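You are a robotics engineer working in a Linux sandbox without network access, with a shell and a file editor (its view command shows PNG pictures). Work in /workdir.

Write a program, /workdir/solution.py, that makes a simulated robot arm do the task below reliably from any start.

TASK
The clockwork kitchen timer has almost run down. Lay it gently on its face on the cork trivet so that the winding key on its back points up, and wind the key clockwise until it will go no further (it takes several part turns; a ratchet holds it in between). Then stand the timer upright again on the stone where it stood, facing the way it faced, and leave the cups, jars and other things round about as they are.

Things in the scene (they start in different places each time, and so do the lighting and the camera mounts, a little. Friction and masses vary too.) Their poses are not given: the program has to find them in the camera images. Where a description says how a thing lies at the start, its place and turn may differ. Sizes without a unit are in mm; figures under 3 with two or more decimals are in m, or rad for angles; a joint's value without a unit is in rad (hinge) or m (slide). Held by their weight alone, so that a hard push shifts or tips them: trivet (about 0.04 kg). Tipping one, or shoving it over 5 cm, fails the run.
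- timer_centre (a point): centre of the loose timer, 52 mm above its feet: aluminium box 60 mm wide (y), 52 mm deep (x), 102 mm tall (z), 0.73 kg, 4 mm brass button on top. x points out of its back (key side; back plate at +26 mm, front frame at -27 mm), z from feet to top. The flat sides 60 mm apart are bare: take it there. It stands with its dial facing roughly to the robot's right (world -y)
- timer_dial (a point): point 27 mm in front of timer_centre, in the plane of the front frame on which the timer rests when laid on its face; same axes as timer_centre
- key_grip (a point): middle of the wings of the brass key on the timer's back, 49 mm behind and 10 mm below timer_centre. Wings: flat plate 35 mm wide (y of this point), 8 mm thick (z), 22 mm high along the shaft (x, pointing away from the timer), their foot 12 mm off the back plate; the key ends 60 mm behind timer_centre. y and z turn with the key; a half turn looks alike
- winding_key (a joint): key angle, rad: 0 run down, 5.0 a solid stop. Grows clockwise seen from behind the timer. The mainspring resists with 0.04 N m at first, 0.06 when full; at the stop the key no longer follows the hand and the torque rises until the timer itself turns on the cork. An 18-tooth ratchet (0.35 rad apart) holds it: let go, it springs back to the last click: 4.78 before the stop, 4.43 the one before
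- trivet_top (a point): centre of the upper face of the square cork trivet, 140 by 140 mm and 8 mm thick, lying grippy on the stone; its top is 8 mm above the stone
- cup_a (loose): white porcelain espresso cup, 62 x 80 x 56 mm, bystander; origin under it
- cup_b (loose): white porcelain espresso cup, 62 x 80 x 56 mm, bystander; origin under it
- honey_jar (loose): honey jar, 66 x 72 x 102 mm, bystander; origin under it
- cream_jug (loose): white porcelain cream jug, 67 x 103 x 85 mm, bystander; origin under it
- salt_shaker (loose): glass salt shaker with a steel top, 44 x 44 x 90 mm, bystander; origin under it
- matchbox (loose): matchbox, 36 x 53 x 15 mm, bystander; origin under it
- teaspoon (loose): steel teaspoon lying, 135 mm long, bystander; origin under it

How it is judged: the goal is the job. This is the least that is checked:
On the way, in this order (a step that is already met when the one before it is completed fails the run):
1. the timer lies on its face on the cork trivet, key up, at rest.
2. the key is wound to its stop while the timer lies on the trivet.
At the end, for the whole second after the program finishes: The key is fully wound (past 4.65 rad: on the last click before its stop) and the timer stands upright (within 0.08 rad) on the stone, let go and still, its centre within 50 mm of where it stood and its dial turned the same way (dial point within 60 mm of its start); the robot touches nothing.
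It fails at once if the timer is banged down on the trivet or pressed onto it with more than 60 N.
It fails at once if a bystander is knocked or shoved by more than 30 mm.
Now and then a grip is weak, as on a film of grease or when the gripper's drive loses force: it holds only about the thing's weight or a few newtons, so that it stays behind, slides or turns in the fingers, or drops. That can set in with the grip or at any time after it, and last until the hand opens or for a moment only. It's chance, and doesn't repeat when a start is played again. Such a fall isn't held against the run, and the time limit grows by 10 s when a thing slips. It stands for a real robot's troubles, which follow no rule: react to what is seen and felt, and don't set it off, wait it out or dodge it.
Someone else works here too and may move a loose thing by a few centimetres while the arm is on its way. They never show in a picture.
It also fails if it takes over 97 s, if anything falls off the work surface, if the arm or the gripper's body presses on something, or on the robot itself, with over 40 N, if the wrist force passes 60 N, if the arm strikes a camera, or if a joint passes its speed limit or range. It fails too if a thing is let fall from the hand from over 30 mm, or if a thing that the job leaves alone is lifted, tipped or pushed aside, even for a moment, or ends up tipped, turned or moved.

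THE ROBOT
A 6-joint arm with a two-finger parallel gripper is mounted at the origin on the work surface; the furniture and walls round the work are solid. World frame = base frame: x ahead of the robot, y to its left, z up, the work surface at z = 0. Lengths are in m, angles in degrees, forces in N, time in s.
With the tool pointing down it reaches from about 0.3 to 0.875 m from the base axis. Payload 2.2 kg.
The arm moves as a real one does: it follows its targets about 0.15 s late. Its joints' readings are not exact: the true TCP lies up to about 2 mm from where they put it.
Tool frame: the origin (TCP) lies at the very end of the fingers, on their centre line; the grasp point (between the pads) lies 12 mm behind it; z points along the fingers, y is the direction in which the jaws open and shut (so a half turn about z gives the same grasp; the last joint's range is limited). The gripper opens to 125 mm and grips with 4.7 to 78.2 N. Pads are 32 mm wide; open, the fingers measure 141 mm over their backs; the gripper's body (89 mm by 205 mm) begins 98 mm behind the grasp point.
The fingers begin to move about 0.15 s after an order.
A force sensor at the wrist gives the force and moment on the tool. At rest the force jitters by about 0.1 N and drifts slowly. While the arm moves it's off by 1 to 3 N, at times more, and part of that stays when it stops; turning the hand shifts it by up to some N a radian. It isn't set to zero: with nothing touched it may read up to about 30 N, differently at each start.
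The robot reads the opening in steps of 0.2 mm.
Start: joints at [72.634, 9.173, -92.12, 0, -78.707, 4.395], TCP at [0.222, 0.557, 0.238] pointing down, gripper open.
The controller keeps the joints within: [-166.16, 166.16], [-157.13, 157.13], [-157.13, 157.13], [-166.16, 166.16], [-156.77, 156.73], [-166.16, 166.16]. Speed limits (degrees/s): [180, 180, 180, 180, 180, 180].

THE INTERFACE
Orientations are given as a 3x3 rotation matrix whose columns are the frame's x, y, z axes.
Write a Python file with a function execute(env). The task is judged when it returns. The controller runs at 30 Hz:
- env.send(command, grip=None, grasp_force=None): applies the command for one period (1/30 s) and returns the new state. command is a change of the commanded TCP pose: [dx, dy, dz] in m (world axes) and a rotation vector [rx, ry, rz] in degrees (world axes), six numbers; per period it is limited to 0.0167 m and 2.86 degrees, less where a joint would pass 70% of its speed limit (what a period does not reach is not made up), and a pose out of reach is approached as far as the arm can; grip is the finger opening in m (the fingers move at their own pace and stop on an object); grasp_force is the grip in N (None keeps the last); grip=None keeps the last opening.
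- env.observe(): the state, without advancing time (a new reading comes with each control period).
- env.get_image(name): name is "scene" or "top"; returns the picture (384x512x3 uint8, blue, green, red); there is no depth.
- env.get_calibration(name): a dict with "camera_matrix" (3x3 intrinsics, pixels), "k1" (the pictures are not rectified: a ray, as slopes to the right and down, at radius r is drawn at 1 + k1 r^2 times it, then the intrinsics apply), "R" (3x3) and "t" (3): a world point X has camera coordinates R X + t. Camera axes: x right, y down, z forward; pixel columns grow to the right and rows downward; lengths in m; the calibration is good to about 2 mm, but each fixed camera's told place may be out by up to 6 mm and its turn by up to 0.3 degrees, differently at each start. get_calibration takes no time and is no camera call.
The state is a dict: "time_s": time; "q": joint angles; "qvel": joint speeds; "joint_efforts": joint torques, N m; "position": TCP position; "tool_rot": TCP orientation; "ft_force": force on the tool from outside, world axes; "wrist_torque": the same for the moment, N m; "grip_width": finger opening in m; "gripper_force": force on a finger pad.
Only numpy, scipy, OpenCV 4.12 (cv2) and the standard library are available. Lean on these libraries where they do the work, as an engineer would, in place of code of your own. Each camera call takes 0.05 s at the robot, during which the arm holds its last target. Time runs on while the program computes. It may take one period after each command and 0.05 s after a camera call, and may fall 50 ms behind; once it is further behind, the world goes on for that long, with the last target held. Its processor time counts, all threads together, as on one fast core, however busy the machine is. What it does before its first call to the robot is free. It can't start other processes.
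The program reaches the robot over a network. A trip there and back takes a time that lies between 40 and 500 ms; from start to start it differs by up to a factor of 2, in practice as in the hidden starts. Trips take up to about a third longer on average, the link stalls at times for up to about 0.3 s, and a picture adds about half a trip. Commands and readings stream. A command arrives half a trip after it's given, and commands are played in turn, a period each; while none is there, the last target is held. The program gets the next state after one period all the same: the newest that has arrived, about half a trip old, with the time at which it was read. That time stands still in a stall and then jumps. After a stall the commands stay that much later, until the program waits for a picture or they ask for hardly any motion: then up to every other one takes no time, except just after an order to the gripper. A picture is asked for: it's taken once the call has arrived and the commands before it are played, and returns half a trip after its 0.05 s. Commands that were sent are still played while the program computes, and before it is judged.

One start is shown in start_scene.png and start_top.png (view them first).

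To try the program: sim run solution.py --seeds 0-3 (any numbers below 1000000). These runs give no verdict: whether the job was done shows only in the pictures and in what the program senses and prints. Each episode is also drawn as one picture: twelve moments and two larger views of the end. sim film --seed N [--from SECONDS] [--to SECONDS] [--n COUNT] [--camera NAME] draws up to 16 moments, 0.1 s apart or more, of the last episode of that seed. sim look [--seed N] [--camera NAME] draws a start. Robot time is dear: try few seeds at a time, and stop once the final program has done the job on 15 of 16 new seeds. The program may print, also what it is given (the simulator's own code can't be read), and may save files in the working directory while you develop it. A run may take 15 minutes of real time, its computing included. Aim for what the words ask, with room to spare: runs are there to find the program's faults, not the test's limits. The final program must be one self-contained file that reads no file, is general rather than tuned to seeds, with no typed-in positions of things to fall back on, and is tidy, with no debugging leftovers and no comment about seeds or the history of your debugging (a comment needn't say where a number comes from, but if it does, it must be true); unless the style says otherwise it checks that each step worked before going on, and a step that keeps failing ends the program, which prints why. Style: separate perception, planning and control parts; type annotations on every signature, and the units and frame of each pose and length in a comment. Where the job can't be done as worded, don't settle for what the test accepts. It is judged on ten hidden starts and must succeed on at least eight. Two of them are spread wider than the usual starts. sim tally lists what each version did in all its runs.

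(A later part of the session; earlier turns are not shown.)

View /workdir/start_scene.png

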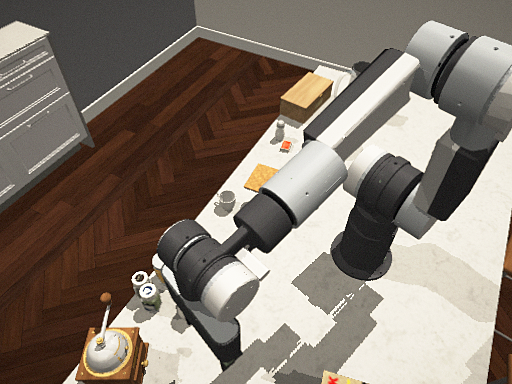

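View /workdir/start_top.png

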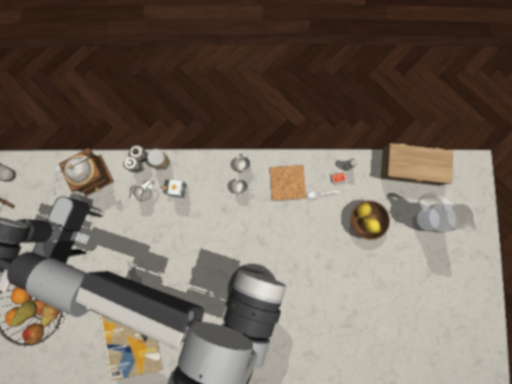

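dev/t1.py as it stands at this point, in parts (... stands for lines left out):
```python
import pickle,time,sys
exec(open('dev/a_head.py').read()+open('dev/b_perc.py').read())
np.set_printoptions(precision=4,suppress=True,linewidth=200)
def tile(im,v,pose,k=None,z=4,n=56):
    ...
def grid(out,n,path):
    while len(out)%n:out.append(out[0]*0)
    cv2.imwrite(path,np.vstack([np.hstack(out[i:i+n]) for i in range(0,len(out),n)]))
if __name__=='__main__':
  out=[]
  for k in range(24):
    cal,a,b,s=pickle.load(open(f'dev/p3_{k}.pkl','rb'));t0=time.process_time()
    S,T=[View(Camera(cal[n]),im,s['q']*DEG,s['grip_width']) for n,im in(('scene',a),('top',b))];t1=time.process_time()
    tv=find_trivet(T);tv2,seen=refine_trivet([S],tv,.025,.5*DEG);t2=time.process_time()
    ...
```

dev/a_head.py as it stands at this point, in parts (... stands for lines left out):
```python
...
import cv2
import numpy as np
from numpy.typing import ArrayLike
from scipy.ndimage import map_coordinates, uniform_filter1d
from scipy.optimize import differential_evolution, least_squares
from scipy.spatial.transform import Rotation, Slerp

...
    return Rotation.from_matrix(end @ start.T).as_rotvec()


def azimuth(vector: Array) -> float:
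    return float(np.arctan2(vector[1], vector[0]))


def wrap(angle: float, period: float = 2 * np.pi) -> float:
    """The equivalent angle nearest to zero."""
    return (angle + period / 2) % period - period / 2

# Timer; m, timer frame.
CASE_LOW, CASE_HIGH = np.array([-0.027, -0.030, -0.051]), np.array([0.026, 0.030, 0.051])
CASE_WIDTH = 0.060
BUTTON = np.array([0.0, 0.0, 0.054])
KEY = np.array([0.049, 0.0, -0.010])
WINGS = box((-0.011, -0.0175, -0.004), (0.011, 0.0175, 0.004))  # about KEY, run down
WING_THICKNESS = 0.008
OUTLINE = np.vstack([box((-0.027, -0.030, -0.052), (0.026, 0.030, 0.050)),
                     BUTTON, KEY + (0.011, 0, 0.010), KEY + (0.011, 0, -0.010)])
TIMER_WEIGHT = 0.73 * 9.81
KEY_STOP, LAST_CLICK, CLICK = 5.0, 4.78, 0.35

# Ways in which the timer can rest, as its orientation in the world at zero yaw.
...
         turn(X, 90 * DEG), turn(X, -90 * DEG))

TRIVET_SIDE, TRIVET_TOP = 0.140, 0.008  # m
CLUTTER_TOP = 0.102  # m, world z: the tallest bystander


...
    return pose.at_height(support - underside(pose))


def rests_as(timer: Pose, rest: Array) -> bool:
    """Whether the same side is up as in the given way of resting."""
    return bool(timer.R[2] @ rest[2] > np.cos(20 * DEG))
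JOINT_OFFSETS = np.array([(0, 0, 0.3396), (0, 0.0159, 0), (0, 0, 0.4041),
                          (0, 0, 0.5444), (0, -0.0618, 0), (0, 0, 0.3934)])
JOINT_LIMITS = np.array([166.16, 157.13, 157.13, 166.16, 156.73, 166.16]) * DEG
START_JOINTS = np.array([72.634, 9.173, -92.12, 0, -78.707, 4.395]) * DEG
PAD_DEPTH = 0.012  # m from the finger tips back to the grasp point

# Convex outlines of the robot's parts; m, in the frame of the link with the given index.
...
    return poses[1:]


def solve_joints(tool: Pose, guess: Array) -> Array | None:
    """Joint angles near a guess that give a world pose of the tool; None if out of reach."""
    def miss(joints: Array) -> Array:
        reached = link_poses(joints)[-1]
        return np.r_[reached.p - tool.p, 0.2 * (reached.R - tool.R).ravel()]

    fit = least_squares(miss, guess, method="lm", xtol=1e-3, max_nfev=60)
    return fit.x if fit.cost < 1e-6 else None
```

```bash
cd /workdir; python3 - <<'E'
s=open('dev/a_head.py').read()
s=s.replace("START_JOINTS = np.array([72.634, 9.173, -92.12, 0, -78.707, 4.395]) * DEG\n","")
s=s.replace("CASE_WIDTH = 0.060\n","")
s=s.replace('''TIMER_WEIGHT = 0.73 * 9.81
KEY_STOP, LAST_CLICK, CLICK = 5.0, 4.78, 0.35''','''TIMER_WEIGHT = 0.73 * 9.81  # N
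KEY_STOP, LAST_CLICK, CLICK = 5.0, 4.78, 0.35  # rad''')
s=s.replace('''def rests_as(''','''def support_height(places: Array, trivet: Pose) -> Array:
    """World z (m) of the surface under world points: the trivet's top or the stone."""
    inside = np.abs(trivet.inverse().apply(places)[..., :2]).max(axis=-1) < TRIVET_SIDE / 2
    return inside * TRIVET_TOP


def rests_as(''')
s=s.replace('''def azimuth(''','''def angle_between(start: Array, end: Array) -> float:
    return float(np.linalg.norm(rotation_between(start, end)))


def level_distance(a: Pose, b: Pose) -> float:
    """Horizontal distance (m) between two world poses."""
    return float(np.linalg.norm((a.p - b.p)[:2]))


def azimuth(''')
s=s.replace("from scipy.ndimage import map_coordinates, uniform_filter1d","from scipy.ndimage import binary_fill_holes, uniform_filter1d")
s=s.replace("from scipy.optimize","from scipy.interpolate import interp1d\nfrom scipy.optimize")
s=s.replace('''def solve_joints(tool: Pose, guess: Array) -> Array | None:
    """Joint angles near a guess that give a world pose of the tool; None if out of reach."""
    def miss(joints: Array) -> Array:
        reached = link_poses(joints)[-1]
        return np.r_[reached.p - tool.p, 0.2 * (reached.R - tool.R).ravel()]

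    fit = least_squares(miss, guess, method="lm", xtol=1e-3, max_nfev=60)
    return fit.x if fit.cost < 1e-6 else None
''','''def solve_joints(tool: Pose, guess: Array | None = None) -> Array | None:
    """Joint angles for a world pose of the tool, or None if it is not comfortably in reach.

    With a guess the solution continues from it; without, it is the elbow-up one.
    """
    def miss(joints: Array) -> Array:
        reached = link_poses(joints)[-1]
        return np.r_[reached.p - tool.p, 0.2 * (reached.R - tool.R).ravel()]

    wrist = tool.apply(-JOINT_OFFSETS[-1])
    heading = azimuth(wrist)
    elbow_up = np.array([heading, 0.2, -1.8, 0, -1.3, wrap(heading - azimuth(tool.R[:, 1]) - np.pi / 2)])
    fit = least_squares(miss, elbow_up if guess is None else guess, method="lm", xtol=1e-3, max_nfev=100)
    joints = wrap(fit.x) if guess is None else fit.x
    comfortable = ((np.abs(joints) < JOINT_LIMITS - 5 * DEG).all() and joints[4] < -15 * DEG
                   and joints[2] < -20 * DEG and np.hypot(*wrist[:2]) > 0.25)
    return joints if fit.cost < 1e-6 and comfortable else None
''')
s=s.replace("def wrap(angle: float, period: float = 2 * np.pi) -> float:","def wrap(angle: ArrayLike, period: float = 2 * np.pi) -> ArrayLike:")
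open('dev/a_head.py','w').write(s)

s=open('dev/b_perc.py').read()
s=s.replace('''        self.correction = np.zeros(3)  # m, world
''','''        self.correction = np.zeros(3)  # m, world
        self.cork_hue = 1.0  # red over yellow of the cork in this camera
''')
s=s.replace('''        gold = np.maximum(self.yellow - 0.6 * np.maximum(self.red, 0), 0)
''','''        gold = np.maximum(self.yellow - 0.85 * np.maximum(self.red, 0) / camera.cork_hue, 0)
''').replace("1.2) / 0.15) * self.clear","1.2) / 0.11) * self.clear")
s=s.replace('''        self.brightness = (blue + green + red) / 3
        self.yellow = (np.minimum(green, red) - blue) / (self.brightness + 0.15)
        self.red = (red - green) / (self.brightness + 0.15)''','''        brightness = (blue + green + red) / 3 + 0.15
        self.yellow = (np.minimum(green, red) - blue) / brightness
        self.red = (red - green) / brightness''')
s=s.replace('''        strength = np.sqrt(xx + yy) + 1e-6
        scale = self.clear / (strength *''','''        self.gradient = np.sqrt(xx + yy) + 1e-6
        scale = self.clear / (self.gradient *''')
s=s.replace('''    def brass_spots(''','''    def hue_of(self, trivet: Pose) -> float:
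        """Red over yellow of the cork on a trivet at a world pose."""
        area = np.zeros_like(self.clear)
        fill_hull(area, self.camera.project(trivet.apply(TRIVET_CORNERS)), 1.0)
        cork = area * self.clear * self.cork > 0.8
        return float(np.median(self.red[cork] / self.yellow[cork])) if cork.any() else 1.0

    def brass_spots(''')
a=s.index('def search_timer');b=s.index('def read_key')
s=s[:a]+'''def search_timer(views: Sequence[View], attitudes: Sequence[Array], swing: float,
                 near: Array, radius: float, trivet: Pose) -> tuple[Pose, float]:
    """World pose and match of the resting timer, tried with its brass on each brass spot.

    It is sought within a radius (m) of a world point, in each of the world
    orientations given, turned about the vertical by up to +-swing.
    """
    yaws = turn(Z, np.linspace(-swing, swing, 1 + round(swing / (5 * DEG))))
    spots = [(view.camera, pixels) for view in views if len(pixels := view.brass_spots())]
    guesses: list[tuple[float, Pose]] = []
    for attitude in attitudes:
        R = yaws @ attitude
        height = resting(near, attitude, 0.0).p[2]
        places = [np.broadcast_to(near, (1, len(R), 3))]
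        for (camera, pixels), mark in product(spots, (KEY, BUTTON)):
            marks = camera.lift(pixels, height + attitude[2] @ mark + TRIVET_TOP / 2)
            marks = marks[np.linalg.norm((marks - near)[:, :2], axis=1) < radius]
            places.append(marks[:, None] - R @ mark)
        p = np.concatenate(places).reshape(-1, 3)
        p[:, 2] = height + support_height(p, trivet)
        R = np.tile(R, (len(p) // len(R), 1, 1))
        match = timer_match(views, p, R)
        for _ in range(3):
            i = match.argmax()
            guesses.append((match[i], Pose(p[i], R[i])))
            alike = (np.linalg.norm(p - p[i], axis=1) < 0.015) & ((R * R[i]).sum(axis=(1, 2)) > 2.8)
            match[alike] = -np.inf
    guesses.sort(key=lambda guess: -guess[0])
    fits = [refine_resting(views, pose, 0.009, 12 * DEG) for _, pose in guesses[:1 + len(attitudes)]]
    return max(fits, key=lambda fit: fit[1])


def find_slip(views: Sequence[View], expected: Pose, tool: Pose) -> Pose | None:
    """World pose of the held timer if it has clearly slid or turned between the pads."""
    def poses(x: Array) -> tuple[Array, Array]:
        return expected.p + x[:, :3] @ tool.R.T, turn(tool.R[:, 1], x[:, 3]) @ expected.R

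    def score(x: Array) -> Array:
        doubt = 4.0 * np.linalg.norm(x[:, :3], axis=1) + 0.2 * np.abs(x[:, 3])
        return timer_match(views, *poses(x)) - doubt

    _, match_in_place = maximise(score, (0.008, 0.008, 0.008, 5 * DEG))
    fits = [maximise(score, reach, 50) for reach in ((0.020, 0.008, 0.020, 25 * DEG),
                                                      (0.050, 0.008, 0.050, 70 * DEG))]
    slip, match = max(fits, key=lambda fit: fit[1])
    if match < max(match_in_place, 0.0) + 0.2:
        return None
    return Pose(*(part[0] for part in poses(slip[None] * (1, 0, 1, 1))))


'''+s[b:]
s=s.replace("def maximise(score: Callable[[Array], Array], reach: ArrayLike) -> tuple[Array, float]:","def maximise(score: Callable[[Array], Array], reach: ArrayLike, rounds: int = 32) -> tuple[Array, float]:").replace("maxiter=32","maxiter=rounds")
s=s.replace('''def read_key(views: Sequence[View], timer: Pose) -> float:
    """Key angle, up to half turns, from the outline of its wings."""''','''def read_key(views: Sequence[View], timer: Pose) -> float | None:
    """Key angle, up to half turns, from the outline of its wings; None if they are hidden."""''')
s=s.replace('''    return float(angles[uniform_filter1d(match, 3, mode="wrap").argmax()])''','''    if match.max() < 0.4:
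        return None
    return float(angles[uniform_filter1d(match, 3, mode="wrap").argmax()])''')
s+='''class Clutter:
    """What stands on the counter or lies beyond its edge, as outlined from above.

    Outlines of shadows count too, so it serves to rank choices and not to forbid them.
    """

    def __init__(self, view: View, timer: Pose, trivet: Pose) -> None:
        self.camera = view.camera
        wanted = np.zeros_like(view.clear)
        for outline in (timer.apply(OUTLINE), trivet.apply(TRIVET_CORNERS)):
            fill_hull(wanted, self.camera.project(outline), 1.0)
        matchbox = view.red > 2.5 * np.abs(view.yellow) + 0.15
        ignored = cv2.dilate(np.maximum(np.maximum(wanted, matchbox), 1 - view.clear), np.ones((7, 7)))
        outlined = ((view.gradient > 0.014) | (view.tint > 0.4)) & (ignored == 0)
        disc = cv2.getStructuringElement(cv2.MORPH_ELLIPSE, (5, 5))
        things = cv2.morphologyEx(outlined.astype(np.uint8), cv2.MORPH_CLOSE, disc)
        disc = cv2.getStructuringElement(cv2.MORPH_ELLIPSE, (9, 9))
        things = cv2.morphologyEx(binary_fill_holes(things).astype(np.uint8), cv2.MORPH_OPEN, disc)
        metres_per_pixel = self.camera.place[2] / self.camera.K[0, 0]
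        self.gaps = metres_per_pixel * (cv2.distanceTransform(1 - things, cv2.DIST_L2, 5)
                                        - cv2.distanceTransform(things, cv2.DIST_L2, 5))

    def gap(self, points: Array) -> Array:
        """Level distance (m) from world points to the nearest thing; negative inside it."""
        return sample(self.gaps, self.camera.project(points)[None])[0]


'''
open('dev/b_perc.py','w').write(s)
s=open('dev/a_head.py').read()
s=s.replace("CLUTTER_TOP =","TRIVET_CORNERS = box((-0.07, -0.07, 0), (0.07, 0.07, 0))  # m, about its top's centre\nCLUTTER_TOP =")
open('dev/a_head.py','w').write(s)
E
cat > dev/c_plan.py <<'E'
# ============================================================== planning

LEAN = 35 * DEG  # of the hand over the standing timer; it leans 55 degrees over the lying one
GRASP_POINT = np.array([0.004, 0.0, 0.003])  # m, timer frame: by its centre of mass
STANDOFF = 0.100  # m back along the fingers, before and after a grasp
TRAVEL_HEIGHT = 0.150  # m, world z of the empty finger tips between places
CARRY_HEIGHT = CLUTTER_TOP + 0.018  # m, world z of the carried timer's underside
TILT_HEIGHT = 0.105  # m, world z of the timer's centre while it is tilted over the trivet
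HOVER_GAP = 0.040  # m under the timer before it is set down
INNER_REACH = 0.30  # m from the base axis
KEY_TIP_HEIGHT = 0.015  # m from the back plate up to the finger tips on the key


class Transfer(NamedTuple):
    """One move of the timer."""
    grasp: Pose  # the tool in the timer frame
    legs: list[list[Pose]]  # world poses of the timer; the grip is checked after each leg
    goal: Pose  # world pose of the timer at rest


def grasp_from(side: Array, jaw_axis: Array) -> Pose:
    """The tool in the timer frame, with the hand towards a side (a timer-frame direction)."""
    fingers = -side / np.linalg.norm(side)
    return Pose(GRASP_POINT + PAD_DEPTH * fingers,
                np.c_[np.cross(jaw_axis, fingers), jaw_axis, fingers])


# Comes from above and behind, so that it serves both the standing and the lying timer.
SLANT = np.cos(LEAN) * Z + np.sin(LEAN) * X
SLANT_GRASP = grasp_from(SLANT, -Y)


def span(grasp: Pose) -> float:
    """Size (m) of the timer between the pads."""
    return float(np.ptp(OUTLINE @ grasp.R[:, 1]))


def backed_off(tool: Pose) -> Pose:
    return tool.shifted(-STANDOFF * tool.R[:, 2])


def reachable(tools: Sequence[Pose]) -> bool:
    """Whether the arm can pass through the tool's world poses without unwinding a joint."""
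    joints = None
    for tool in tools:
        joints = solve_joints(tool, joints)
        if joints is None:
            return False
    return True


def share_seen(camera: Camera, joints: Array, points: Array) -> float:
    """Share of some world points (m) that the robot leaves in a camera's sight."""
    return float(sample(camera.unhidden(joints, 0.09), camera.project(points)[None]).mean())


def choose_lying_pose(trivet: Pose, home: Pose, clutter: Clutter, scene: Camera) -> Pose:
    """World pose for the timer on the trivet that leaves the low, leaning hand most room."""
    body = np.array(list(product([-0.032], np.linspace(-0.103, 0.103, 7), np.linspace(-0.17, -0.11, 4))))
    hand = np.vstack([body, HAND_BRACKET])
    options = []
    for swing in np.arange(-70, 71, 10) * DEG:
        lying = resting(trivet.p, turn(Z, azimuth(home.p - trivet.p) + swing) @ FACE_DOWN, TRIVET_TOP)
        points = (lying @ SLANT_GRASP).apply(hand)
        room = np.maximum(clutter.gap(points), points[:, 2] - CLUTTER_TOP + 0.015).min()
        options.append((min(room, 0.03) - 0.015 * abs(swing), lying))
    best_merit, best = -np.inf, None
    for merit, lying in sorted(options, key=lambda option: -option[0]):
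        if merit <= best_merit:
            break
        tool = lying @ SLANT_GRASP
        if reachable([backed_off(tool), tool]):
            merit -= 0.03 * (1 - share_seen(scene, solve_joints(tool), lying.apply(KEY_POINTS)))
            if merit > best_merit:
                best_merit, best = merit, lying
    if best is None:
        raise Failure("the trivet is out of reach")
    return best


def choose_route(start: Array, end: Array, clutter: Clutter) -> Array:
    """Corners (m, world) of a short route that passes over as few things as it can."""
    across = np.cross(Z, end - start) / max(np.linalg.norm(end - start), 1e-6)
    best_cost, best = np.inf, np.array([start, end])
    for bend, detour in product(((0.1, 0.9), (0.1, 0.6), (0.4, 0.9), (0.35, 0.65)), np.linspace(-0.2, 0.2, 21)):
        corners = np.array([start, *(start + (end - start) * b + detour * across for b in bend), end])
        points = np.linspace(corners[:-1], corners[1:], 10)
        lengths = np.linalg.norm(np.diff(corners, axis=0), axis=1)
        exposure = np.clip(1 - clutter.gap(points.reshape(-1, 3)) / 0.06, 0, 1).reshape(10, 3).mean(axis=0)
        cost = lengths @ (0.3 + exposure)
        if cost < best_cost and np.linalg.norm(points[1:-1, :, :2], axis=2).min() > INNER_REACH:
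            best_cost, best = cost, corners
    return best


def carry_legs(start: Pose, goal: Pose, trivet: Pose, clutter: Clutter) -> Iterator[list[list[Pose]]]:
    """Ways to bring the timer between two world poses: turned the short way round, then the long.

    It crosses the counter above everything that stands there, and is tilted low over the cork.
    """
    tilt = Rotation.align_vectors(Z, start.R @ goal.R[2])[0]
    short = float(rotation_between(tilt.as_matrix() @ start.R, goal.R)[2])
    from_cork, to_cork = (bool(support_height(pose.p, trivet)) for pose in (start, goal))
    tilt_first = tilt.magnitude() > 20 * DEG and not to_cork
    attitude = tilt.as_matrix() @ start.R if tilt_first else start.R
    local = from_cork and to_cork
    height = TILT_HEIGHT if local else resting(start.p, attitude, CARRY_HEIGHT).p[2]
    ends = start.at_height(0.05).p, goal.at_height(0.05).p
    corners = np.array(ends) if level_distance(start, goal) < 0.1 else choose_route(*ends, clutter)
    travelled = np.r_[0, np.cumsum(np.linalg.norm(np.diff(corners, axis=0), axis=1) + 1e-6)]
    shares = np.union1d(travelled / travelled[-1], np.linspace(0, 1, 4))
    places = interp1d(travelled / travelled[-1], corners, axis=0)(shares)

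    for yaw in (short, short - np.copysign(2 * np.pi, short)):
        crossing = [Pose(p, turn(Z, share * yaw) @ attitude).at_height(height) for p, share in zip(places, shares)]
        arrival = [goal.shifted(HOVER_GAP * Z)]
        if tilt_first:
            lifted = start.at_height(TILT_HEIGHT if from_cork else height + 0.01)
            yield [[lifted, Pose(lifted.p, attitude)], crossing + arrival]
        elif tilt.magnitude() > 20 * DEG:
            yield [crossing + [crossing[-1].at_height(TILT_HEIGHT), goal.at_height(TILT_HEIGHT - 0.005)] + arrival]
        else:
            yield [crossing + arrival]


def plan_with(grasp: Pose, start: Pose, goal: Pose, trivet: Pose, clutter: Clutter) -> Transfer | None:
    for legs in carry_legs(start, goal, trivet, clutter):
        tools = [timer @ grasp for timer in (start, *(pose for leg in legs for pose in leg), goal)]
        if reachable([backed_off(tools[0]), *tools, backed_off(tools[-1])]):
            return Transfer(grasp, legs, goal)
    return None


def is_laid(timer: Pose, lying: Pose) -> bool:
    """Whether the timer lies well on the trivet, turned so that the slant grasp has room."""
    return (rests_as(timer, FACE_DOWN) and level_distance(timer, lying) < 0.03
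            and angle_between(timer.R, lying.R) < 35 * DEG)


def plan_transfer(timer: Pose, goal: Pose, home: Pose, lying: Pose, trivet: Pose, clutter: Clutter) -> Transfer:
    """The next move towards the goal (home or lying), however the timer rests; world poses."""
    up = timer.R[2]
    if rests_as(timer, UPRIGHT):
        options = [(SLANT, Y, goal), (Z, Y, home)]
    elif rests_as(timer, FACE_DOWN):
        options = [(SLANT, Y, goal)] * is_laid(timer, lying) + [(X, Y, lying)]
    elif rests_as(timer, PROPPED_ON_KEY):
        options = [(up + Z, Y, home)]
    else:
        side = np.eye(3)[np.abs(up).argmax()] * np.sign(up)
        swing = azimuth(lying.R @ Z) - azimuth(lying.R @ side)
        options = [(np.cos(LEAN) * side + np.sin(LEAN) * X, np.cross(side, X),
                    Pose(lying.p, turn(Z, swing) @ lying.R))]
    for (side, jaw_axis, end), flip in product(options, (-1, 1)):
        transfer = plan_with(grasp_from(side, flip * jaw_axis), timer, end, trivet, clutter)
        if transfer is not None:
            return transfer
    raise Failure("the timer rests where the hand cannot take it")


def plan_after_slip(timer: Pose, grasp: Pose, goal: Pose, lying: Pose, trivet: Pose, clutter: Clutter) -> Transfer:
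    """Go on to the goal if the changed grasp allows it; else put the timer on the cork."""
    standing = resting(lying.p, lying.R @ FACE_DOWN.T, TRIVET_TOP)
    for end in (goal, lying, standing):
        lean = np.arccos(-(end @ grasp).R[2, 2])
        if lean < (62 if rests_as(end, FACE_DOWN) else 42) * DEG:
            if level_distance(timer, end) < 0.06 and angle_between(timer.R, end.R) < 25 * DEG:
                return Transfer(grasp, [[end.shifted(HOVER_GAP * Z)]], end)
            transfer = plan_with(grasp, timer, end, trivet, clutter)
            if transfer is not None:
                return transfer
    raise Failure("the timer has turned in the hand and cannot be put down")


def plan_travel(start: Pose, joints: Array, end: Pose) -> list[Pose]:
    """World poses that take the empty tool over everything, turning it as the joints must."""
    end_joints = solve_joints(end)
    if end_joints is None:
        raise Failure("a pose is out of reach")
    if np.linalg.norm(end.p - start.p) < 0.06 and np.abs(end_joints - joints).max() < 35 * DEG:
        return [end]
    first, last = (pose.at_height(max(pose.p[2], TRAVEL_HEIGHT)) for pose in (start, end))
    between = [Pose(first.p + share * (last.p - first.p), link_poses(joints + share * (end_joints - joints))[-1].R)
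               for share in np.linspace(0, 1, 9)[1:-1]]
    return [first, *between, last, end]


def plan_vantage(joints: Array, cameras: Sequence[Camera], centre: Array) -> Pose:
    """World pose of the tool, high and to one side, that clears the view of a world point (m)."""
    area = centre * (1, 1, 0) + np.array(list(product((-0.08, 0, 0.08), (-0.08, 0, 0.08), (0, 0.08))))
    stances = [np.array([heading, 0, -100, 0, -80, np.clip(joints[5] / DEG, -140, 140)]) * DEG
               for heading in range(-70, 71, 10)]
    best = max(stances, key=lambda stance: sum(share_seen(camera, stance, area) for camera in cameras)
               - 0.1 * abs(stance[0] - joints[0]))
    return link_poses(best)[-1]


def key_grasp(timer: Pose, key_angle: float) -> Pose:
    """World pose of the tool, pointing down, with its pads flat on the wings at a key angle."""
    wings = timer.R @ turn(-X, key_angle) @ Y
    return Pose(timer.apply(np.array([CASE_HIGH[0] + KEY_TIP_HEIGHT, 0, KEY[2]])),
                turn(Z, azimuth(wings)) @ np.diag([1, -1, -1]))


def plan_stroke(timer: Pose, key_angle: float) -> tuple[Pose, float]:
    """Of the two grasps on the key, the one that can turn further clockwise, and how far."""
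    options = [(tool, JOINT_LIMITS[5] - 8 * DEG - joints[5])
               for tool in (key_grasp(timer, key_angle), key_grasp(timer, key_angle + np.pi))
               if (joints := solve_joints(tool)) is not None]
    if not options:
        raise Failure("the key is out of reach")
    return max(options, key=lambda option: option[1])


def time_path(poses: Sequence[Pose], speed: float, spin: float, period: float) -> list[Pose]:
    """One pose per period along a path, at up to speed (m/s) and spin (rad/s), corners rounded."""
    p = np.array([pose.p for pose in poses])
    R = Rotation.from_matrix([pose.R for pose in poses])
    durations = np.maximum(np.linalg.norm(np.diff(p, axis=0), axis=1) / speed,
                           (R[1:] * R[:-1].inv()).magnitude() / spin)
    knots = np.r_[0, np.cumsum(durations + 1e-6)]
    window = 7 if speed > 0.05 else 3  # periods
    times = np.clip(np.arange(1 - window, knots[-1] / period + window) * period, 0, knots[-1])
    quats = Slerp(knots, R)(times).as_quat()
    quats[1:] *= np.cumprod(np.sign((quats[1:] * quats[:-1]).sum(axis=1)))[:, None]
    track = np.c_[interp1d(knots, p, axis=0)(times), quats]
    for _ in range(2):
        track = uniform_filter1d(track, window, axis=0, mode="nearest")
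    return [Pose(*pose) for pose in zip(track[:, :3], Rotation.from_quat(track[:, 3:]).as_matrix())]


E
cat > dev/d_ctrl.py <<'E'
# ============================================================== control

PERIOD = 1 / 30  # s
# Paces as (m/s, rad/s).
TRAVEL, CARRY, APPROACH = (0.35, 80 * DEG), (0.20, 60 * DEG), (0.08, 40 * DEG)
LOWER, TOUCH = (0.035, 20 * DEG), (0.008, 20 * DEG)
WIND_FAST, WIND_SLOW = 60 * DEG, 8 * DEG  # rad/s
# Pad forces, N.  The lighter ones let the timer give way in the pads when it meets a surface.
CARRY_GRIP, LOWERING_GRIP, SEATING_GRIP, KEY_GRIP = 60.0, 20.0, 8.0, 25.0
KEY_OPENING = 0.055  # m


class Arm:
    """Streams poses and finger orders to the robot and keeps its recent readings."""

    def __init__(self, env: Any) -> None:
        self.env = env
        self.readings = [env.observe()]
        self.target = self.pose  # commanded world pose of the tool

    @property
    def pose(self) -> Pose:
        """Measured world pose of the tool."""
        return Pose(np.array(self.readings[-1]["position"]), np.array(self.readings[-1]["tool_rot"]))

    @property
    def joints(self) -> Array:
        return np.radians(self.readings[-1]["q"])

    @property
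    def opening(self) -> float:
        return float(self.readings[-1]["grip_width"])

    def mean(self, key: str, count: int) -> Array:
        """Mean of the last few readings of a quantity."""
        return np.mean([reading[key] for reading in self.readings[-count:]], axis=0)

    def step(self, target: Pose, opening: float | None = None, force: float | None = None) -> None:
        """One control period towards a world pose of the tool."""
        change = np.r_[target.p - self.target.p, rotation_between(self.target.R, target.R) / DEG]
        reading = self.env.send(change, grip=opening, grasp_force=force)
        self.target = target
        if reading["time_s"] > self.readings[-1]["time_s"]:
            self.readings = [*self.readings[-59:], reading]

    def pause(self, seconds: float) -> None:
        """Hold still until the readings are that much newer."""
        end = self.readings[-1]["time_s"] + seconds
        while self.readings[-1]["time_s"] < end:
            self.step(self.target)

    def settle(self) -> None:
        """Wait for the arm to arrive, out of contact; if it stops elsewhere, take that as the target."""
        moved_at = self.readings[-1]["time_s"]
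        for _ in range(90):
            self.step(self.target)
            now, speed = self.readings[-1]["time_s"], np.abs(self.mean("qvel", 2)).max()
            if speed > 0.8:  # degrees/s
                moved_at = now
            elif (np.linalg.norm(self.pose.p - self.target.p) < 0.002
                  and angle_between(self.pose.R, self.target.R) < 0.5 * DEG):
                return
            elif now - moved_at > 0.6:
                self.target = self.pose
                return

    def follow(self, path: Sequence[Pose], pace: tuple[float, float],
               stop: Callable[[], bool] = lambda: False) -> bool:
        """Move the tool through world poses; returns False if the stop condition cut it short."""
        for target in time_path([self.target, *path], *pace, PERIOD):
            self.step(target)
            if stop():
                return False
        return True

    def travel(self, end: Pose, opening: float) -> None:
        """Bring the empty tool to a world pose."""
        self.step(self.target, opening)
        self.follow(plan_travel(self.target, self.joints, end), TRAVEL)
        self.settle()

    def approach(self, end: Pose) -> bool:
        """Move straight to a world pose; backs out and returns False if something is met."""
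        start, free = self.target, self.mean("ft_force", 3)
        if self.follow([end], APPROACH, lambda: np.linalg.norm(self.mean("ft_force", 2) - free) > 8.0):
            self.settle()
            return True
        self.follow([start], CARRY)
        self.settle()
        return False

    def close_on(self, size: float, force: float) -> bool:
        """Close the fingers gently; returns whether they hold something of that size (m) firmly."""
        for opening in np.arange(self.opening, size - 0.006, -0.07 * PERIOD):
            self.step(self.target, max(opening, 0.0), force)
        self.step(self.target, 0.0, force)
        for _ in range(24):
            self.step(self.target)
            if self.holds(size) and self.mean("gripper_force", 3) > 0.7 * force:
                return True
        return False

    def holds(self, size: float) -> bool:
        return abs(self.opening - size) < 0.004

    def release(self, opening: float) -> None:
        for _ in range(45):
            self.step(self.target, opening, CARRY_GRIP)
            if self.opening > opening - 0.004:
                return
        raise Failure("the fingers do not open")

    def set_down(self, seated: Pose, support: float, weight: float) -> None:
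        """Lower the held timer until a surface (world z = support, m) bears it, flat.

        seated is the world pose of the tool at which that is expected.
        """
        self.step(self.target, force=LOWERING_GRIP)
        self.pause(0.1)
        carrying = self.mean("ft_force", 4)[2]

        def load() -> float:
            return float(self.mean("ft_force", 3)[2] - carrying)

        finger_gap = seated.apply(np.vstack(finger_shapes(self.opening)))[:, 2].min() - support
        floor = seated.shifted(-min(finger_gap - 0.001, 0.020) * Z)
        if self.follow([seated.shifted(0.012 * Z)], LOWER, lambda: load() > 5.0):
            self.follow([floor], TOUCH, lambda: load() > 3.5)
        self.step(self.target, force=SEATING_GRIP)
        self.pause(0.5)
        if load() < weight + 2.0:
            self.follow([floor], TOUCH, lambda: load() > weight + 3.0)
            self.pause(0.4)

    def turn_key(self, to_stop: float, room: float) -> tuple[float, bool]:
        """Turn the held key clockwise by up to room, slowly where its stop is expected.

        Returns how far it turned and whether the stop was felt: a step in the
        torque, with the pads still flat on the wings.
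        """
        start, turned, speed = self.target, 0.0, 0.0
        torques = []
        end = min(room, to_stop + 25 * DEG)
        for _ in range(600):
            braking = np.sqrt(2 * 2.5 * max(min(to_stop - 6 * DEG, end) - turned, 0))
            speed = min(speed + 2.5 * PERIOD, np.clip(braking, WIND_SLOW, WIND_FAST))
            turned += speed * PERIOD
            self.step(Pose(start.p, turn(-Z, turned) @ start.R))
            torques.append(self.mean("wrist_torque", 3)[2])
            blocked = len(torques) > 12 and torques[-1] - np.median(torques[-45:-8]) > 0.07
            if blocked or turned >= end or not self.holds(WING_THICKNESS):
                break
        self.pause(0.35)
        return turned, bool(blocked and self.holds(WING_THICKNESS))


# ============================================================== the job

ATTEMPTS = 6
GOOD_MATCH = 0.4


class Job:
    """Looks, plans and acts in turn, checking each step.  All poses are world poses."""
    timer: Pose  # where the timer was last seen
    home: Pose  # where it stood
    lying: Pose  # where it is to lie
    trivet: Pose
    clutter: Clutter

    def __init__(self, env: Any) -> None:
        self.env = env
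        self.arm = Arm(env)
        self.cameras = {name: Camera(env.get_calibration(name)) for name in ("scene", "top")}
        self.views: list[View] = []  # the latest, scene first
        self.touched = False

    def run(self) -> None:
        self.survey()
        self.lay_down()
        self.wind()
        self.stand_up()

    def say(self, message: str) -> None:
        print(f"{self.arm.readings[-1]['time_s']:5.1f} s  {message}")

    # -------------------------------------------------- looking

    def look(self) -> list[View]:
        self.views = [View(camera, self.env.get_image(name), self.arm.joints, self.arm.opening)
                      for name, camera in self.cameras.items()]
        self.arm.step(self.arm.target)
        return self.views

    def look_from_aside(self, centre: Array) -> list[View]:
        """Take the arm out of both cameras' view of a world point (m), and look."""
        self.arm.travel(plan_vantage(self.arm.joints, list(self.cameras.values()), centre), self.arm.opening)
        return self.look()

    def survey(self) -> None:
        """Find the trivet, bring the two cameras to agree on it, and find the timer."""
        scene, top = self.look()
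        trivet = find_trivet(top)
        in_scene, seen = refine_trivet([scene], trivet, 0.028, 0.5 * DEG)
        if seen < 0.15:
            scene, top_aside = self.look_from_aside(trivet.p)
            trivet = find_trivet(top_aside)
            in_scene, _ = refine_trivet([scene], trivet, 0.028, 0.5 * DEG)
        top.camera.cork_hue, scene.camera.cork_hue = top.hue_of(trivet), scene.hue_of(in_scene)
        self.trivet = trivet.shifted(0.4 * (in_scene.p - trivet.p))
        top.camera.correction = self.trivet.p - trivet.p
        scene.camera.correction = self.trivet.p - in_scene.p

        self.timer, match = search_timer([scene, top], [turn(Z, 90 * DEG)], 70 * DEG, 0.4 * X, 0.5, self.trivet)
        if match < GOOD_MATCH:
            raise Failure("the timer is not to be seen")
        self.home = self.timer
        self.clutter = Clutter(top, self.timer, self.trivet)
        self.lying = choose_lying_pose(self.trivet, self.home, self.clutter, scene.camera)

    def update_trivet(self) -> None:
        """Follow the trivet if the latest views show that it has been moved."""
        trivet, seen = refine_trivet(self.views, self.trivet, 0.06, 30 * DEG)
        if seen > 0.15 and level_distance(trivet, self.trivet) > 0.010:
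            self.say("the trivet has moved")
            self.trivet = trivet
            self.lying = resting(trivet.p, self.lying.R, TRIVET_TOP)

    def find_timer_near(self, expected: Pose) -> bool:
        """Update the timer's pose; returns whether it rests as expected, give or take a nudge."""
        pose, match = search_timer(self.look(), [expected.R], 30 * DEG, expected.p, 0.11, self.trivet)
        if match < GOOD_MATCH:
            self.find_timer_anyhow(expected.p)
            return False
        self.timer = pose
        return True

    def find_timer_anyhow(self, near: Array) -> None:
        """Update the timer's pose, however it has come to rest around a world point (m)."""
        for radius in (0.25, 0.45):
            views = self.look_from_aside(near)
            self.update_trivet()
            self.timer, match = search_timer(views, RESTS, np.pi, near, radius, self.trivet)
            if match > 2 * GOOD_MATCH:
                return
            near = self.timer.p
        if match < GOOD_MATCH:
            raise Failure("the timer is lost from sight")

    def align_cameras(self, placed: Pose) -> None:
        """Correct the cameras by the timer just seen, whose true pose the arm knows."""
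        error = (placed.p - self.timer.p) * (1, 1, 0)
        if np.linalg.norm(error) < 0.013 and angle_between(placed.R, self.timer.R) < 8 * DEG:
            for camera in self.cameras.values():
                camera.correction = camera.correction + error
            self.home, self.trivet, self.lying = (
                pose.shifted(error) for pose in (self.home, self.trivet, self.lying))
            self.timer = placed

    # -------------------------------------------------- moving the timer

    def lay_down(self) -> None:
        self.move_until(lambda: is_laid(self.timer, self.lying), lambda: self.lying, "laid on the trivet")

    def stand_up(self) -> None:
        self.move_until(lambda: level_distance(self.timer, self.home) < 0.025
                        and angle_between(self.timer.R, self.home.R) < 15 * DEG,
                        lambda: self.home, "standing in its place")

    def move_until(self, done: Callable[[], bool], goal: Callable[[], Pose], state: str) -> None:
        for _ in range(ATTEMPTS):
            if not done():
                self.transfer(goal())
            if done():
                self.say(f"the timer is {state}")
                return
        raise Failure(f"the timer is still not {state} after {ATTEMPTS} attempts")

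    def transfer(self, goal: Pose) -> None:
        """Make one attempt to move the timer towards a goal, and find where it ends up."""
        arm, planned_for = self.arm, self.timer
        plan = plan_transfer(self.timer, goal, self.home, self.lying, self.trivet, self.clutter)
        size = span(plan.grasp)
        opening = min(size + 0.032, 0.125)
        arm.travel(backed_off(self.timer @ plan.grasp), opening)
        if not self.find_timer_near(self.timer):
            return
        if not self.touched:
            self.home = self.timer
        if level_distance(self.timer, planned_for) > 0.012 or angle_between(self.timer.R, planned_for.R) > 12 * DEG:
            self.say("the timer has moved")
            return

        tool = self.timer @ plan.grasp
        arm.follow([backed_off(tool)], APPROACH)
        self.touched = True
        if not arm.approach(tool):
            self.say("the fingers met something on the way in")
            self.find_timer_near(self.timer)
            return
        weight = self.lift(size)
        if weight is None:
            self.say("the grip did not hold")
            arm.release(opening)
            self.withdraw(self.timer)
            return
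        self.carry(plan, weight, opening)

    def lift(self, size: float) -> float | None:
        """Grip the timer and just lift it; returns its weight (N), or None if it stays behind."""
        arm = self.arm
        empty = arm.mean("ft_force", 3)[2]
        if not arm.close_on(size, CARRY_GRIP):
            return None
        arm.follow([arm.target.shifted(0.012 * Z)], LOWER)
        arm.pause(0.3)
        weight = float(empty - arm.mean("ft_force", 4)[2])
        return weight if weight > 0.65 * TIMER_WEIGHT and arm.holds(size) else None

    def carry(self, plan: Transfer, weight: float, opening: float) -> None:
        """Carry the lifted timer, watching the grip, and set it down."""
        arm, size = self.arm, self.arm.opening
        legs, slips = list(plan.legs), 0
        while legs:
            arm.follow([timer @ plan.grasp for timer in legs.pop(0)], CARRY, lambda: not arm.holds(size))
            if arm.holds(size):
                arm.settle()
                self.look()
            if not arm.holds(size):
                self.say("the timer fell out of the hand")
                fell_at = arm.pose.p
                arm.release(opening)
                arm.settle()
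                self.find_timer_anyhow(fell_at)
                return
            held = find_slip(self.views, arm.pose @ plan.grasp.inverse(), arm.pose) if slips < 3 else None
            if held is not None:
                self.say("the timer has shifted in the hand")
                plan = plan_after_slip(held, held.inverse() @ arm.pose, plan.goal, self.lying, self.trivet, self.clutter)
                legs, slips = list(plan.legs), slips + 1

        goal, support = plan.goal, underside(plan.goal)
        if support > TRIVET_TOP / 2:
            self.update_trivet()
            goal = resting(self.trivet.p, goal.R, TRIVET_TOP)
        hover = goal.shifted(HOVER_GAP * Z) @ plan.grasp
        if np.linalg.norm(hover.p - arm.target.p) > 0.002:
            arm.follow([hover], APPROACH)
            arm.settle()
        arm.set_down(goal @ plan.grasp, support, weight)
        placed = resting((arm.pose @ plan.grasp.inverse()).p, goal.R, support)
        arm.release(opening)
        if self.withdraw(placed) and not slips:
            self.align_cameras(placed)

    def withdraw(self, expected: Pose) -> bool:
        """Draw the open fingers back from the timer; returns whether it is seen where expected."""
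        self.arm.follow([backed_off(self.arm.target)], CARRY)
        self.arm.settle()
        return self.find_timer_near(expected)

    # -------------------------------------------------- winding

    def key_angle(self, about: float) -> float:
        """The key's angle in the latest views, taken within a quarter turn of an estimate."""
        angle = read_key(self.views, self.timer)
        if angle is None:
            self.find_timer_anyhow(self.timer.p)
            angle = read_key(self.views, self.timer)
        if angle is None:
            raise Failure("the key is not to be seen")
        return about + wrap(angle - about, np.pi)

    def wind(self) -> None:
        """Turn the key, a stroke at a time, until its stop is both felt and seen."""
        angle, stops_felt = self.key_angle(np.pi / 2 - CLICK / 2), 0
        for _ in range(ATTEMPTS):
            reached, felt = self.stroke(angle)
            stops_felt += felt
            angle = self.key_angle(min(reached, KEY_STOP) - CLICK / 2)
            self.say(f"the key is at {angle:.2f} rad" + (", against its stop" if felt else ""))
            if felt and (abs(angle - LAST_CLICK) < CLICK or stops_felt > 1):
                return
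            if angle > KEY_STOP + CLICK or (reached > KEY_STOP + CLICK and not felt):
                angle -= np.pi
            if not is_laid(self.timer, self.lying):
                self.lay_down()
        raise Failure(f"the key is still not at its stop after {ATTEMPTS} strokes")

    def stroke(self, angle: float) -> tuple[float, bool]:
        """Take the key at an angle, turn it and let go; returns its angle and if the stop was felt."""
        arm, planned_for = self.arm, self.timer
        # The pads come a little ahead of the wings, so that closing them winds the key.
        ahead = min(angle + 12 * DEG, KEY_STOP - 5 * DEG)
        tool, room = plan_stroke(self.timer, ahead)
        arm.travel(backed_off(tool), KEY_OPENING)
        if not self.find_timer_near(self.timer) or level_distance(self.timer, planned_for) > 0.008:
            self.say("the timer has moved")
            return angle, False
        felt = False
        if arm.approach(tool):
            if arm.close_on(WING_THICKNESS, KEY_GRIP):
                turned, blocked = arm.turn_key(KEY_STOP - ahead, room)
                angle = ahead + turned
                felt = blocked and abs(wrap(angle - KEY_STOP - CLICK / 2, np.pi)) < CLICK
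            arm.release(KEY_OPENING)
            self.withdraw(planned_for)
        return angle, felt


def execute(env: Any) -> None:
    cv2.setNumThreads(1)
    try:
        Job(env).run()
    except Failure as reason:
        print(f"Stopped: {reason}.")
E
cat > dev/build.sh <<'E'
cd /workdir; cat dev/a_head.py dev/b_perc.py dev/c_plan.py dev/d_ctrl.py > solution.py
E
sh dev/build.sh
python3 - <<'E'
s=open('dev/t1.py').read()
s=s.replace("exec(open('dev/a_head.py').read()+open('dev/b_perc.py').read())","exec(open('solution.py').read())")
open('dev/lib.py','w').write(s[:s.index("if __name__")])
E
cat > dev/t3.py <<'E'
exec(open('dev/lib.py').read())
out=[]
for k in range(24):
    cal,a,b,s=pickle.load(open(f'dev/p3_{k}.pkl','rb'));t0=time.process_time()
    S,T=[View(Camera(cal[n]),im,s['q']*DEG,s['grip_width']) for n,im in(('scene',a),('top',b))]
    tv=find_trivet(T);tv2,seen=refine_trivet([S],tv,.025,.5*DEG)
    S.camera.correction=tv.p-tv2.p;hue=(S.hue_of(tv),T.hue_of(tv))
    p,m=search_timer([S,T],[turn(Z,np.pi/2)],70*DEG,.4*X,.5,tv);t1=time.process_time()
    cl=Clutter(T,p,tv);ly=choose_lying_pose(tv,p,cl,S.camera);pl=plan_transfer(p,ly,p,ly,tv,cl);t2=time.process_time();pb=plan_transfer(ly,p,p,ly,tv,cl)
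    # best false match: hide the timer
    for v in(S,T):
        msk=np.ones_like(v.clear);fill_hull(msk,v.camera.project(p.apply(OUTLINE*1.4)),0);v.brass=v.brass*msk;v.edges=v.edges*np.dstack([msk,msk,msk*0+1])
    p2,m2=search_timer([S,T],[turn(Z,np.pi/2)],70*DEG,.4*X,.5,tv)
    q=solve_joints(ly@SLANT_GRASP);qh=solve_joints(backed_off(p@SLANT_GRASP));qb=solve_joints(backed_off(ly@SLANT_GRASP))
    print(k+1,np.round(hue,2),round(m,2),round(m2,2),p2.p[:2].round(2),'lean',round(azimuth(ly.R[:,2])/DEG),(q/DEG).round(),pl.grasp.R[1,1],pb.grasp.R[1,1],len(pb.legs),'seen',[round(share_seen(c.camera,qq,t.apply(EDGE_POINTS)),2) for qq,t in((qh,p),(q,ly),(qb,ly)) for c in(S,T)],np.round([t1-t0,t2-t1],2))
    im=b.copy();im[cl.gaps<0]=im[cl.gaps<0]*.6+np.array([0,0,100]);im=cv2.resize(im,None,fx=1.5,fy=1.5)
    f=lambda P:(T.camera.project(P)*1.5).round().astype(np.int32)
    cv2.polylines(im,[f(np.array([x.at_height(.05).p for x in pl.legs[0]]))],False,(255,0,0));
    for sh in(HAND_BODY,HAND_BRACKET):cv2.polylines(im,[cv2.convexHull(f((ly@SLANT_GRASP).apply(sh)))],True,(0,160,0))
    out.append(im[200:400,170:620])
grid(out,4,'m.png')
E
python3 dev/t3.py
```

View /workdir/m.png

```text
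1 [0.5 1.1] 0.54 0.32 [0.49 0.35] lean -111 [ -46.   28. -111.   49.  -78. -142.] -1.0 -1.0 2 seen [0.14, 1.0, 0.71, 0.77, 1.0, 1.0] [0.14 0.06]
2 [0.9  1.23] 2.98 0.38 [0.49 0.42] lean -102 [ -52.   37.  -97.   39.  -89. -146.] -1.0 -1.0 2 seen [0.08, 1.0, 0.75, 0.27, 1.0, 0.69] [0.1  0.05]
3 [0.8  1.07] 1.12 0.26 [0.45 0.43] lean -101 [ -47.   30. -108.   42.  -84. -147.] -1.0 -1.0 2 seen [0.11, 1.0, 0.77, 0.34, 1.0, 0.76] [0.12 0.03]
4 [0.69 1.1 ] 1.78 0.32 [0.49 0.42] lean -92 [ -47.   48.  -78.   36.  -97. -145.] -1.0 -1.0 2 seen [0.01, 1.0, 0.77, 0.01, 1.0, 0.3] [0.13 0.05]
5 [0.49 0.78] 2.41 0.16 [0.48 0.42] lean -101 [ -52.   38.  -94.   38.  -90. -146.] -1.0 -1.0 2 seen [0.83, 1.0, 0.75, 0.13, 1.0, 0.49] [0.13 0.05]
6 [0.69 0.91] 3.12 0.5 [0.46 0.43] lean -106 [ -52.   36.  -98.   42.  -87. -144.] -1.0 -1.0 2 seen [0.68, 1.0, 0.73, 0.25, 1.0, 0.67] [0.11 0.03]
7 [0.74 1.04] 1.25 -0.03 [0.44 0.43] lean -106 [ -48.   30. -107.   45.  -82. -144.] -1.0 -1.0 2 seen [0.91, 1.0, 0.73, 0.62, 1.0, 1.0] [0.09 0.03]
8 [0.48 0.88] 1.87 0.22 [0.48 0.42] lean -101 [ -44.   29. -109.   43.  -83. -146.] -1.0 -1.0 2 seen [0.65, 1.0, 0.75, 0.37, 1.0, 0.69] [0.12 0.03]
9 [0.56 0.88] 0.88 0.15 [0.48 0.41] lean -102 [ -53.   40.  -92.   38.  -91. -146.] -1.0 -1.0 2 seen [0.0, 1.0, 0.74, 0.17, 1.0, 0.53] [0.14 0.04]
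10 [0.5  0.99] 1.34 0.63 [0.47 0.44] lean -99 [ -51.   37.  -97.   37.  -90. -148.] -1.0 -1.0 2 seen [0.0, 1.0, 0.78, 0.02, 1.0, 0.38] [0.12 0.04]
11 [0.79 1.01] 1.88 0.51 [0.45 0.43] lean -95 [ -49.   38.  -95.   36.  -91. -148.] -1.0 -1.0 2 seen [0.22, 1.0, 0.77, 0.0, 1.0, 0.29] [0.12 0.05]
12 [0.67 1.29] 1.07 0.28 [0.48 0.42] lean -109 [ -48.   30. -108.   47.  -81. -143.] -1.0 -1.0 2 seen [0.16, 1.0, 0.72, 0.59, 1.0, 0.81] [0.13 0.06]
13 [0.59 1.04] 1.12 0.17 [0.46 0.44] lean -109 [ -56.   33. -103.   41.  -86. -146.] -1.0 -1.0 2 seen [0.32, 1.0, 0.73, 0.41, 1.0, 0.82] [0.12 0.03]
14 [0.59 1.  ] 1.73 0.09 [0.48 0.43] lean -97 [ -51.   43.  -87.   36.  -94. -146.] -1.0 -1.0 2 seen [0.07, 1.0, 0.75, 0.0, 1.0, 0.31] [0.11 0.04]
15 [0.85 1.18] 1.4 0.19 [0.45 0.42] lean -112 [ -43.   25. -115.   52.  -76. -142.] -1.0 -1.0 2 seen [0.2, 1.0, 0.7, 0.78, 1.0, 0.99] [0.1  0.05]
16 [0.52 1.17] 1.63 0.41 [0.45 0.43] lean -95 [ -47.   33. -103.   38.  -88. -149.] -1.0 -1.0 2 seen [0.13, 1.0, 0.79, 0.13, 1.0, 0.52] [0.1  0.03]
17 [0.8  1.19] 1.98 0.13 [0.46 0.43] lean -100 [ -46.   30. -108.   42.  -84. -147.] -1.0 -1.0 2 seen [0.21, 1.0, 0.75, 0.07, 1.0, 0.47] [0.1  0.03]
18 [0.92 1.19] 2.31 0.44 [0.5  0.42] lean -91 [ -56.   42.  -90.   28.  -97. -154.] -1.0 -1.0 2 seen [0.88, 1.0, 0.82, 0.0, 1.0, 0.0] [0.11 0.04]
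19 [0.84 1.23] 1.32 0.21 [ 0.25 -0.46] lean -92 [ -46.   38.  -96.   36.  -91. -149.] -1.0 -1.0 2 seen [0.0, 1.0, 0.79, 0.12, 1.0, 0.47] [0.1  0.03]
20 [0.6  1.14] 1.14 0.19 [0.49 0.43] lean -105 [ -47.   30. -108.   45.  -82. -145.] -1.0 -1.0 2 seen [0.09, 1.0, 0.75, 0.63, 1.0, 0.82] [0.1  0.03]
21 [0.65 0.94] 0.55 0.07 [0.49 0.43] lean -107 [ -52.   39.  -93.   42.  -88. -143.] -1.0 -1.0 2 seen [0.83, 1.0, 0.74, 0.3, 1.0, 0.73] [0.12 0.05]
22 [0.66 0.99] 1.9 0.1 [0.46 0.43] lean -103 [ -50.   38.  -95.   41.  -88. -144.] -1.0 -1.0 2 seen [0.0, 1.0, 0.74, 0.43, 1.0, 0.78] [0.09 0.06]
23 [0.6  0.81] 2.08 0.3 [0.46 0.42] lean -95 [ -48.   47.  -81.   37.  -95. -144.] -1.0 -1.0 2 seen [0.36, 1.0, 0.75, 0.11, 1.0, 0.48] [0.11 0.03]
24 [0.54 0.74] 2.48 0.13 [0.48 0.42] lean -98 [ -51.   46.  -82.   37.  -95. -145.] -1.0 -1.0 2 seen [0.68, 1.0, 0.74, 0.17, 1.0, 0.56] [0.1  0.05]
```

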